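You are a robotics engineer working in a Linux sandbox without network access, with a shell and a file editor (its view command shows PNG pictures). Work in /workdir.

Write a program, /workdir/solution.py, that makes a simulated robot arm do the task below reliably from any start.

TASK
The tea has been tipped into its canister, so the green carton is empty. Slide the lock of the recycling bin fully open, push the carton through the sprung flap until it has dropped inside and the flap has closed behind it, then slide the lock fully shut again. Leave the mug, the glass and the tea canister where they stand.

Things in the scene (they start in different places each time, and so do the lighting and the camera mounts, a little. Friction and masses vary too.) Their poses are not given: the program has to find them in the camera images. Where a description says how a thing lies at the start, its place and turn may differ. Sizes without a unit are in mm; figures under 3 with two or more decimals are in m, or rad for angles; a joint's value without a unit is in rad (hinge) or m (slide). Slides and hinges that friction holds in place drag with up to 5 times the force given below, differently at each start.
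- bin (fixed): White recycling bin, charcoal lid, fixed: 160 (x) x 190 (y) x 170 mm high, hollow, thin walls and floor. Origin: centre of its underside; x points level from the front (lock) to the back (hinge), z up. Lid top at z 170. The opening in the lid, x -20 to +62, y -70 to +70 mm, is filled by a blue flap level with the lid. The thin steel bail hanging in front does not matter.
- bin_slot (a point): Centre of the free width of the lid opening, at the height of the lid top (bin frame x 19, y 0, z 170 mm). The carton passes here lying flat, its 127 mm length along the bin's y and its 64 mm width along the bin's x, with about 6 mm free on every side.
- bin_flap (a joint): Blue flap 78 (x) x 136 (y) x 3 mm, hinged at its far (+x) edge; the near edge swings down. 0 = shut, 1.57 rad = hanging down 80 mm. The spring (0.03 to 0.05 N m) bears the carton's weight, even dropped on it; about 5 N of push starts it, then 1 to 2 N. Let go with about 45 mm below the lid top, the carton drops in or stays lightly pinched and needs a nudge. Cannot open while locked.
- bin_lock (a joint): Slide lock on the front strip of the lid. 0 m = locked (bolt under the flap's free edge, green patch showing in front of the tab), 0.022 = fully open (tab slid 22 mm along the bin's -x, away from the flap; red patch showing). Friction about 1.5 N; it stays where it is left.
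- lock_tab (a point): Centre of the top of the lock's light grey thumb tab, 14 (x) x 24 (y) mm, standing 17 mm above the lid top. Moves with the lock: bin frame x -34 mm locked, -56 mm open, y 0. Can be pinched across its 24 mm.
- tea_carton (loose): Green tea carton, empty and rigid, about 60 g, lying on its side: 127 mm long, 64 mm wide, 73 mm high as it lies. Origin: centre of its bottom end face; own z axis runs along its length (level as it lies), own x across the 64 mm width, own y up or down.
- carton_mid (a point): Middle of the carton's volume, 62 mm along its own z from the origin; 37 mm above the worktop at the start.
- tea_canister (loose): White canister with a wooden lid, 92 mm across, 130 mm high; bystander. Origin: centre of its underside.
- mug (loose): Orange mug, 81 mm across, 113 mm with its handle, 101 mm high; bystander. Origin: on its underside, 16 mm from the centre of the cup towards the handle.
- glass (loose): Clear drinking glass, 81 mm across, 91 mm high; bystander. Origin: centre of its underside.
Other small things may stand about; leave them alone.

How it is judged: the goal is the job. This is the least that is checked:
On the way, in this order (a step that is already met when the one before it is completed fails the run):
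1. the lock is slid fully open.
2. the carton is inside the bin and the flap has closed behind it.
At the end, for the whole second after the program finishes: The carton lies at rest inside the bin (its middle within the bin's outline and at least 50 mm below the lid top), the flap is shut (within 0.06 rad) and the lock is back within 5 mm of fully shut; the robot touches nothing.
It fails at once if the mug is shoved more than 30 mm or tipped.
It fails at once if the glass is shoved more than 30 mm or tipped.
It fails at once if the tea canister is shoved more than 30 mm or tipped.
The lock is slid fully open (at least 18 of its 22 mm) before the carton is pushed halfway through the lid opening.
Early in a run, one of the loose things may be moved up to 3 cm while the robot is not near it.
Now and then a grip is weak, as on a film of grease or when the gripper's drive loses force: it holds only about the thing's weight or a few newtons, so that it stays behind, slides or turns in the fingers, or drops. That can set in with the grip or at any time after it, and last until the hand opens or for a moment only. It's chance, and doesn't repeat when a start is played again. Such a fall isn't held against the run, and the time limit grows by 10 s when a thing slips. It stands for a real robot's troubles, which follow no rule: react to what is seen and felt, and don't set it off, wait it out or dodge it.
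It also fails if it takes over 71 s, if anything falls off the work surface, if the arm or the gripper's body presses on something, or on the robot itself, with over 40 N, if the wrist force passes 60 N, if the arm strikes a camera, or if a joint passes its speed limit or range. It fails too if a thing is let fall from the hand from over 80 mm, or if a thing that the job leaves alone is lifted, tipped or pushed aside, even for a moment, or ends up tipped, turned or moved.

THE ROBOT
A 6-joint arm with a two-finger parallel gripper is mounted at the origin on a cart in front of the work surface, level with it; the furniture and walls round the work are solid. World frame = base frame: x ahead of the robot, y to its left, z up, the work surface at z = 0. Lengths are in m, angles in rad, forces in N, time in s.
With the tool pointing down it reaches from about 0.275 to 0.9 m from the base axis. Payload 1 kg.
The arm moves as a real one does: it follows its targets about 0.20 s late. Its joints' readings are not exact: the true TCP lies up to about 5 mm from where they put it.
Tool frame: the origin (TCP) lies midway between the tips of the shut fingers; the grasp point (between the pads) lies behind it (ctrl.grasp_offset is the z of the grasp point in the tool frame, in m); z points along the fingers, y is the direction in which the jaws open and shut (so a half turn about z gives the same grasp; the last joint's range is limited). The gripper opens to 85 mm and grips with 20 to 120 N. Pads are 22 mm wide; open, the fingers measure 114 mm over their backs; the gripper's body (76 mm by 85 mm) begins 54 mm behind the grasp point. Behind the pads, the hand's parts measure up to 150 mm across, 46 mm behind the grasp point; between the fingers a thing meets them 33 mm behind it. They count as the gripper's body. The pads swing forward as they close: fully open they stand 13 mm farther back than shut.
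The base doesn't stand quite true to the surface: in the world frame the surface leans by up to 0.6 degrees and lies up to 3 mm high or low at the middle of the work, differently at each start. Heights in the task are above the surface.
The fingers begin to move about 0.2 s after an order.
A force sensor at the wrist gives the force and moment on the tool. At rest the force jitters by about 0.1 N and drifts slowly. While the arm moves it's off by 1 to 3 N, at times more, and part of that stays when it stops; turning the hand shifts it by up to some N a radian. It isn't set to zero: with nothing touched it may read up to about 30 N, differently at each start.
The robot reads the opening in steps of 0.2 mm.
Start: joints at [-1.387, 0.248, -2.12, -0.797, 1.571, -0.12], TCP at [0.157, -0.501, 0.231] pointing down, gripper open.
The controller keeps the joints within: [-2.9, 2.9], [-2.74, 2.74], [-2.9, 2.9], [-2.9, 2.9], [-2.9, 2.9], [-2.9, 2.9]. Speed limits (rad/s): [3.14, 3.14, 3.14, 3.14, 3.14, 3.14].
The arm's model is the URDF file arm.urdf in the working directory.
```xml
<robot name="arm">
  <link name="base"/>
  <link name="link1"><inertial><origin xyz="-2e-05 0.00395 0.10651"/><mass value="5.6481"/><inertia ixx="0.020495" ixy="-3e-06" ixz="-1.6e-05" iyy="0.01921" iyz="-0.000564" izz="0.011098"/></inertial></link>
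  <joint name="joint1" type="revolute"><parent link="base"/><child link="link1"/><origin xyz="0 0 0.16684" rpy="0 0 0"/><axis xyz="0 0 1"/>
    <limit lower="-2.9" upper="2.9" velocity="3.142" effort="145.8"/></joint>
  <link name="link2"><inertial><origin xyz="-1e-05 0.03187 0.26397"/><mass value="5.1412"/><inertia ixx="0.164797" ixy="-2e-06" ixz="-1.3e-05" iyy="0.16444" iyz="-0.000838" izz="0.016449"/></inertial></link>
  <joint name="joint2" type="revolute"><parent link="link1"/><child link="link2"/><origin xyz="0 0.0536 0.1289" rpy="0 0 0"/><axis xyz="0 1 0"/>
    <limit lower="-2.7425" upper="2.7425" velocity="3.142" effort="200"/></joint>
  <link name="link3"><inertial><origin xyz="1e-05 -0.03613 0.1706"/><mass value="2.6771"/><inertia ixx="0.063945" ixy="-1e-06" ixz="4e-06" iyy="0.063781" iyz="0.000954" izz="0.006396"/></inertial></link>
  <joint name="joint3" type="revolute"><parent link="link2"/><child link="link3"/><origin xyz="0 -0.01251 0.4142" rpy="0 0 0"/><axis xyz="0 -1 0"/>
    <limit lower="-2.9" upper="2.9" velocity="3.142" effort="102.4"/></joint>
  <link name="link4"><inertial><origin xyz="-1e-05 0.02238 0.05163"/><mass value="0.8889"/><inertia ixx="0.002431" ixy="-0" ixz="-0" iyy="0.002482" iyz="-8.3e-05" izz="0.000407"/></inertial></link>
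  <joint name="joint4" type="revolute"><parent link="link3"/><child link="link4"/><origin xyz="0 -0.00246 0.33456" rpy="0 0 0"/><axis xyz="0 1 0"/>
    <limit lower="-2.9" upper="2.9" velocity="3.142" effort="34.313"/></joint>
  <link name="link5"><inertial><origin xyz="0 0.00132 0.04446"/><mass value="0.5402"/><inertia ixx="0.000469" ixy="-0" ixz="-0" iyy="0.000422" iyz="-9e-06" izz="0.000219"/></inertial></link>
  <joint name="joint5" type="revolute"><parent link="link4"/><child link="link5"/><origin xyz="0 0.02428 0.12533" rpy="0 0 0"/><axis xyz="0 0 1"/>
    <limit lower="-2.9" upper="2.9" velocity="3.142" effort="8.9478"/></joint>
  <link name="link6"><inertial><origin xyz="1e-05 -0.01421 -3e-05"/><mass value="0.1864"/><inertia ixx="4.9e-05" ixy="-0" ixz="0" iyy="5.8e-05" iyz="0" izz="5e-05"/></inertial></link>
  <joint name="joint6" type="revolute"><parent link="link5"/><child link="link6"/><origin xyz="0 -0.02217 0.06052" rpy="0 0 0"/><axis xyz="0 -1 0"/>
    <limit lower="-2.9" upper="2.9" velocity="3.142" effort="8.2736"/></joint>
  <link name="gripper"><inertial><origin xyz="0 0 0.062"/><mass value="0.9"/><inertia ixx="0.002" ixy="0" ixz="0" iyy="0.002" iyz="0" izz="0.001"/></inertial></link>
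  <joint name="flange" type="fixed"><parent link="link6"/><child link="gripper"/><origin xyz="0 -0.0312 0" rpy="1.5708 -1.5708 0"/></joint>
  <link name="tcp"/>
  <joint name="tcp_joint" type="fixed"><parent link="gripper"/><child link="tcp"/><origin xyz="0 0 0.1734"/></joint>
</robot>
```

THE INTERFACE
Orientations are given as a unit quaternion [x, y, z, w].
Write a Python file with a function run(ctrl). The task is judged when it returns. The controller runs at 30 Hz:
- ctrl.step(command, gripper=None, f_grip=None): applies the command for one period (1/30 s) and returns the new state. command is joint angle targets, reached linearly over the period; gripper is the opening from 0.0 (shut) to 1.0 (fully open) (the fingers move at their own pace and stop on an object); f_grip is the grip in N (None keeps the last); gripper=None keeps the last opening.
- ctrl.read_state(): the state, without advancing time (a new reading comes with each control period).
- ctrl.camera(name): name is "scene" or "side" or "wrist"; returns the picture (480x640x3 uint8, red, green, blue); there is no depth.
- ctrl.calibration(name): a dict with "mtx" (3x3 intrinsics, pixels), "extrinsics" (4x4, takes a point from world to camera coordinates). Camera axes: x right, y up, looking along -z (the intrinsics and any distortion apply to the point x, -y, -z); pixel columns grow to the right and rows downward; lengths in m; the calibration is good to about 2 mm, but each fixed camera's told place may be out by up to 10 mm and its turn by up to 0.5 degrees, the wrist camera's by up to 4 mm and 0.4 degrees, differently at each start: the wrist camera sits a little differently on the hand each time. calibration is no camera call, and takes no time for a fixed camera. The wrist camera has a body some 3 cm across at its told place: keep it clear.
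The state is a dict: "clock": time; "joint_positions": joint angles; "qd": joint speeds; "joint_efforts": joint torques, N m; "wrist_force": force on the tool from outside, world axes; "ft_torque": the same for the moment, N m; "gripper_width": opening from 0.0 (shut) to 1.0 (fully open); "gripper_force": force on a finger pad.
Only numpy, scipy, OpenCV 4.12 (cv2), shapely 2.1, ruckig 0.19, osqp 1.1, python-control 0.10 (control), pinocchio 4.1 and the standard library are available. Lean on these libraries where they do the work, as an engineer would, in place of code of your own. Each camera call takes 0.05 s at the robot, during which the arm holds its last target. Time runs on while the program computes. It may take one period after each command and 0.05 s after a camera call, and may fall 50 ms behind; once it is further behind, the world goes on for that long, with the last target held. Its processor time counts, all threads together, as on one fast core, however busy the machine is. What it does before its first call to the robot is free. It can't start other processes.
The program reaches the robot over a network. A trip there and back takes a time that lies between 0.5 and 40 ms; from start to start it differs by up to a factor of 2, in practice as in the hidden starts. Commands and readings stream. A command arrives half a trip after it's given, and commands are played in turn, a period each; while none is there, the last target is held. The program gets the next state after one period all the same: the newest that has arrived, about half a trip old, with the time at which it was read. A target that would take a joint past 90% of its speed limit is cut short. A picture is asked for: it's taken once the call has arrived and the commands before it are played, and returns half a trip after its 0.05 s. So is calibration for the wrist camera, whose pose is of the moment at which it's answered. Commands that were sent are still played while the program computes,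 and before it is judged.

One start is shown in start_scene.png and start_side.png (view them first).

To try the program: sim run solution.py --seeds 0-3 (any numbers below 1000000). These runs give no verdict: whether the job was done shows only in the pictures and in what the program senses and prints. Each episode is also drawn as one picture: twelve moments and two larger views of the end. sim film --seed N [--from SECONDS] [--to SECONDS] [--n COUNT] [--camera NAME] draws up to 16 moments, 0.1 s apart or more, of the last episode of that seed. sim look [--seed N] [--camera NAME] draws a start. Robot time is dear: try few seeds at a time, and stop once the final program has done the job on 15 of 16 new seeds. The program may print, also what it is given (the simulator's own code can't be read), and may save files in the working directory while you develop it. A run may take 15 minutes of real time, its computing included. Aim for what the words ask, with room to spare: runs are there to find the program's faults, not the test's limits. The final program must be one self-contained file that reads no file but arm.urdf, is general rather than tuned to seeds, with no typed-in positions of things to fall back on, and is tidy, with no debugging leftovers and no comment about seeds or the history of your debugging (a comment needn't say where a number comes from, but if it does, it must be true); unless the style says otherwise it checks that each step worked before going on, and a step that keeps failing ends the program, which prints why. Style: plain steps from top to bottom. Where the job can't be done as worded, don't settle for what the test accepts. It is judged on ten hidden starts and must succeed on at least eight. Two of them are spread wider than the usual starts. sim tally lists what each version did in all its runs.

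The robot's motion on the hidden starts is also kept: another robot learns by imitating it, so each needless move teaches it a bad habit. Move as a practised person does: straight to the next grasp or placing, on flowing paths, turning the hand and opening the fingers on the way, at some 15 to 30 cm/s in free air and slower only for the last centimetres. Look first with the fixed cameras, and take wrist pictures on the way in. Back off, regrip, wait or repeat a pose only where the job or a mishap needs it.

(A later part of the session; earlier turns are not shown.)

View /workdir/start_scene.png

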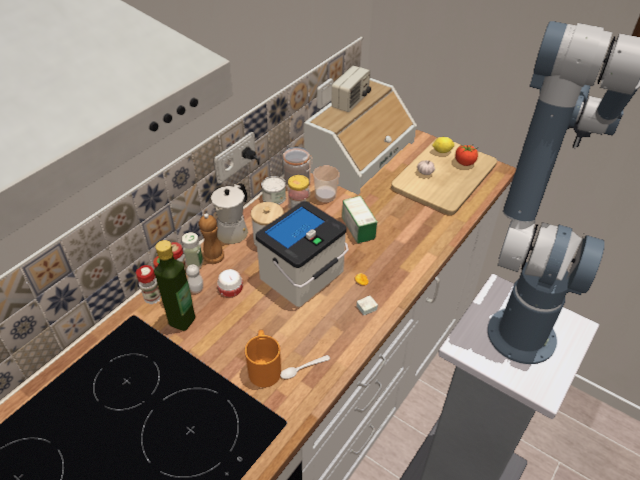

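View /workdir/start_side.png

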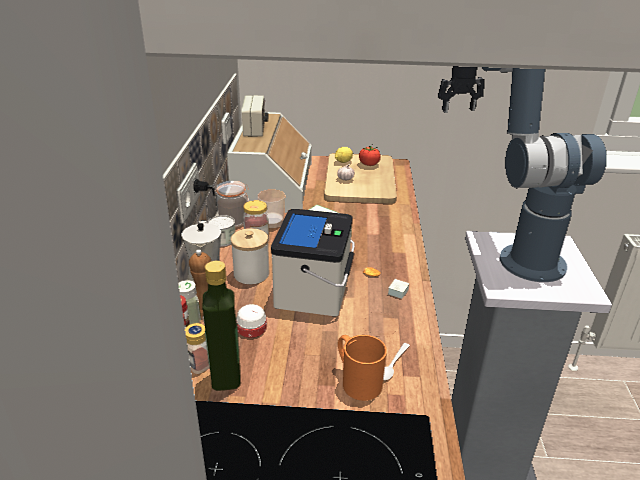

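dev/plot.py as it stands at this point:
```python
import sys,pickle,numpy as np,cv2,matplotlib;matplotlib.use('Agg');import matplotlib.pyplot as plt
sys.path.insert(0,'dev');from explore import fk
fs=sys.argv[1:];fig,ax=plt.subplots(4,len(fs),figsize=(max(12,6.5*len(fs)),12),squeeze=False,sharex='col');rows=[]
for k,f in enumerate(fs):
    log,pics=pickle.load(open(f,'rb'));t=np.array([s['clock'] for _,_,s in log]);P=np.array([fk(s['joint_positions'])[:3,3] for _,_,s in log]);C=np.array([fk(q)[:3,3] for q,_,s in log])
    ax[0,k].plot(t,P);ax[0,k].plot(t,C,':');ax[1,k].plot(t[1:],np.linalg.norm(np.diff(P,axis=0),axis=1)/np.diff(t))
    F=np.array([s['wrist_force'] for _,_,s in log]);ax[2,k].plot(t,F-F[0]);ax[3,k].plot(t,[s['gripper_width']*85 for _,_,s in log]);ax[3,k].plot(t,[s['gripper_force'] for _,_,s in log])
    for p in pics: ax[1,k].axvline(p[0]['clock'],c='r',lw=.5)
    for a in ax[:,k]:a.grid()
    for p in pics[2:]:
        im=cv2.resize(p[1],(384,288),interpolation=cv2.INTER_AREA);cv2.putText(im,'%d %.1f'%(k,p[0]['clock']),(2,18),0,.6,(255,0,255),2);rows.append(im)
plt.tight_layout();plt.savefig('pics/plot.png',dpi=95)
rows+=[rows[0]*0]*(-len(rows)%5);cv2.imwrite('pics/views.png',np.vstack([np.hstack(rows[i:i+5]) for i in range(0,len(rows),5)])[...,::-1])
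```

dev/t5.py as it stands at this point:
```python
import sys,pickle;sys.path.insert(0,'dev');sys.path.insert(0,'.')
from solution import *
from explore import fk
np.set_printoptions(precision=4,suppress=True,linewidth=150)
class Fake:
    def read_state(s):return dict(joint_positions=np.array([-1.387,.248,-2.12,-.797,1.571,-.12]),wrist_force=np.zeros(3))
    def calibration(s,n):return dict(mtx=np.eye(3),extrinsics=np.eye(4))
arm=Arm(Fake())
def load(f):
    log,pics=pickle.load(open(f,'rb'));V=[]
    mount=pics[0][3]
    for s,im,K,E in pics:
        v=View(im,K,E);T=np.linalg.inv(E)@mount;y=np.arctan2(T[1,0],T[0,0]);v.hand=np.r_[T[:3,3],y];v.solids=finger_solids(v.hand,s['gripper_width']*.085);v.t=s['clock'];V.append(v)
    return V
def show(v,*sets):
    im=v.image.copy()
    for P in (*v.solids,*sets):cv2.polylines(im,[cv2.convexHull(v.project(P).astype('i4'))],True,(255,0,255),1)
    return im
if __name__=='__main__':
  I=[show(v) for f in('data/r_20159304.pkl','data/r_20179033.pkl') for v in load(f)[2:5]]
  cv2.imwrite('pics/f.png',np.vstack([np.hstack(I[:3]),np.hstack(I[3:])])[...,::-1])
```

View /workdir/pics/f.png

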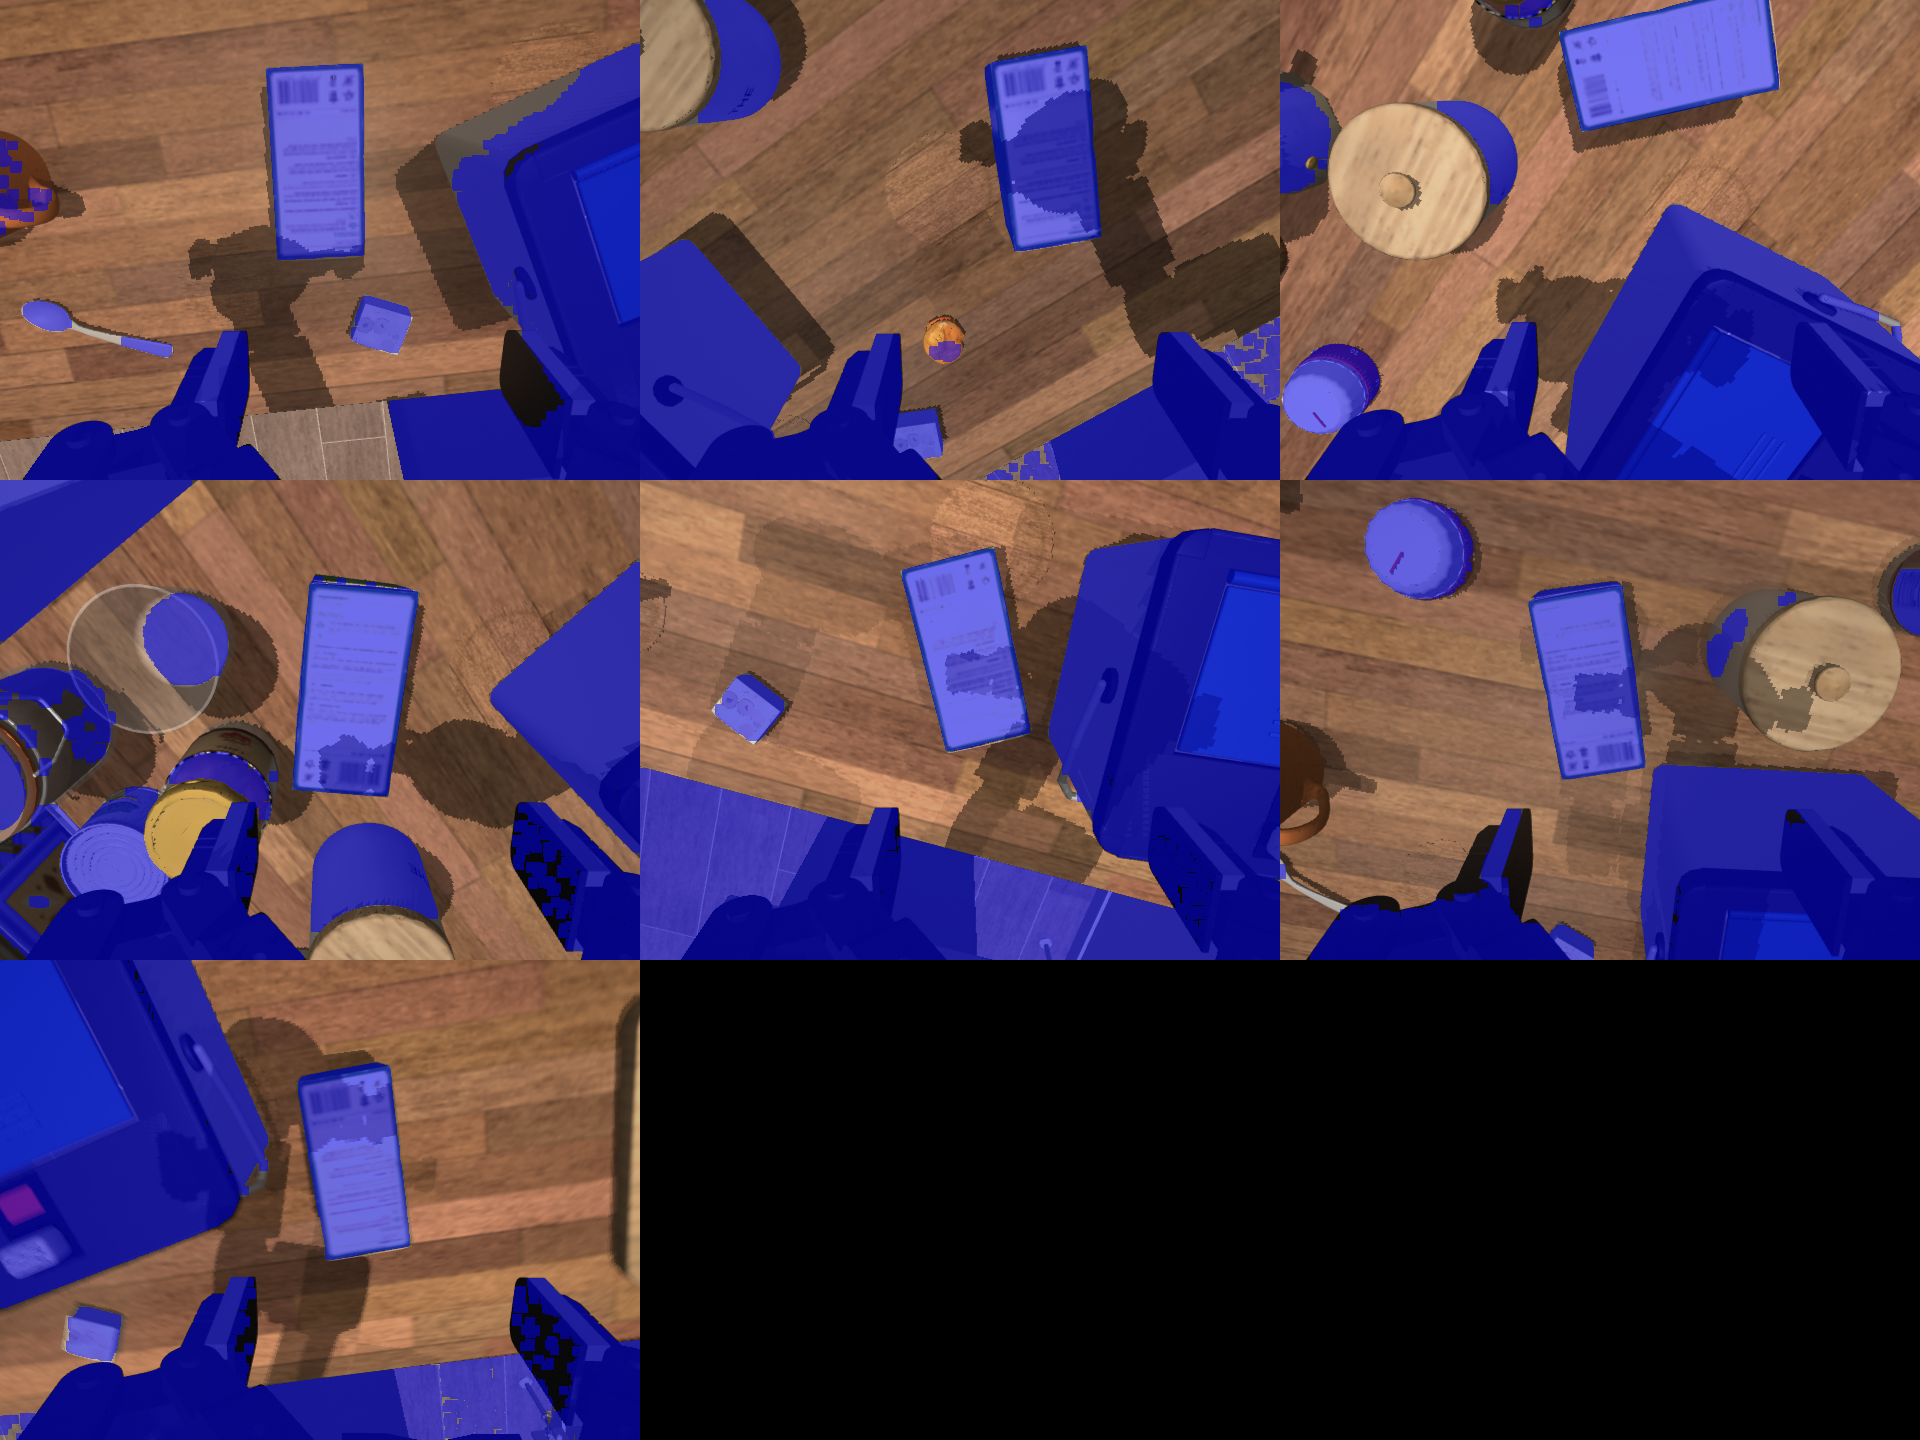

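```bash
cd /workdir; python3 dev/plot.py data/r_20505387.pkl data/r_20635578.pkl; python3 - <<'E'
import sys;sys.path.insert(0,'dev')
from t5 import *
I=[]
for f,ts in(('data/r_20505387.pkl',(11.6,17.5,18.9)),('data/r_20635578.pkl',(6.45,10.4,11.9)),('data/r_20581093.pkl',(15.5,24.8,32.8))):
    V=load(f);I.append(np.hstack([min(V,key=lambda v:abs(v.t-t)).image for t in ts]))
cv2.imwrite('pics/f.png',np.vstack(I)[...,::-1])
E
```

View /workdir/pics/plot.png

View /workdir/pics/f.png

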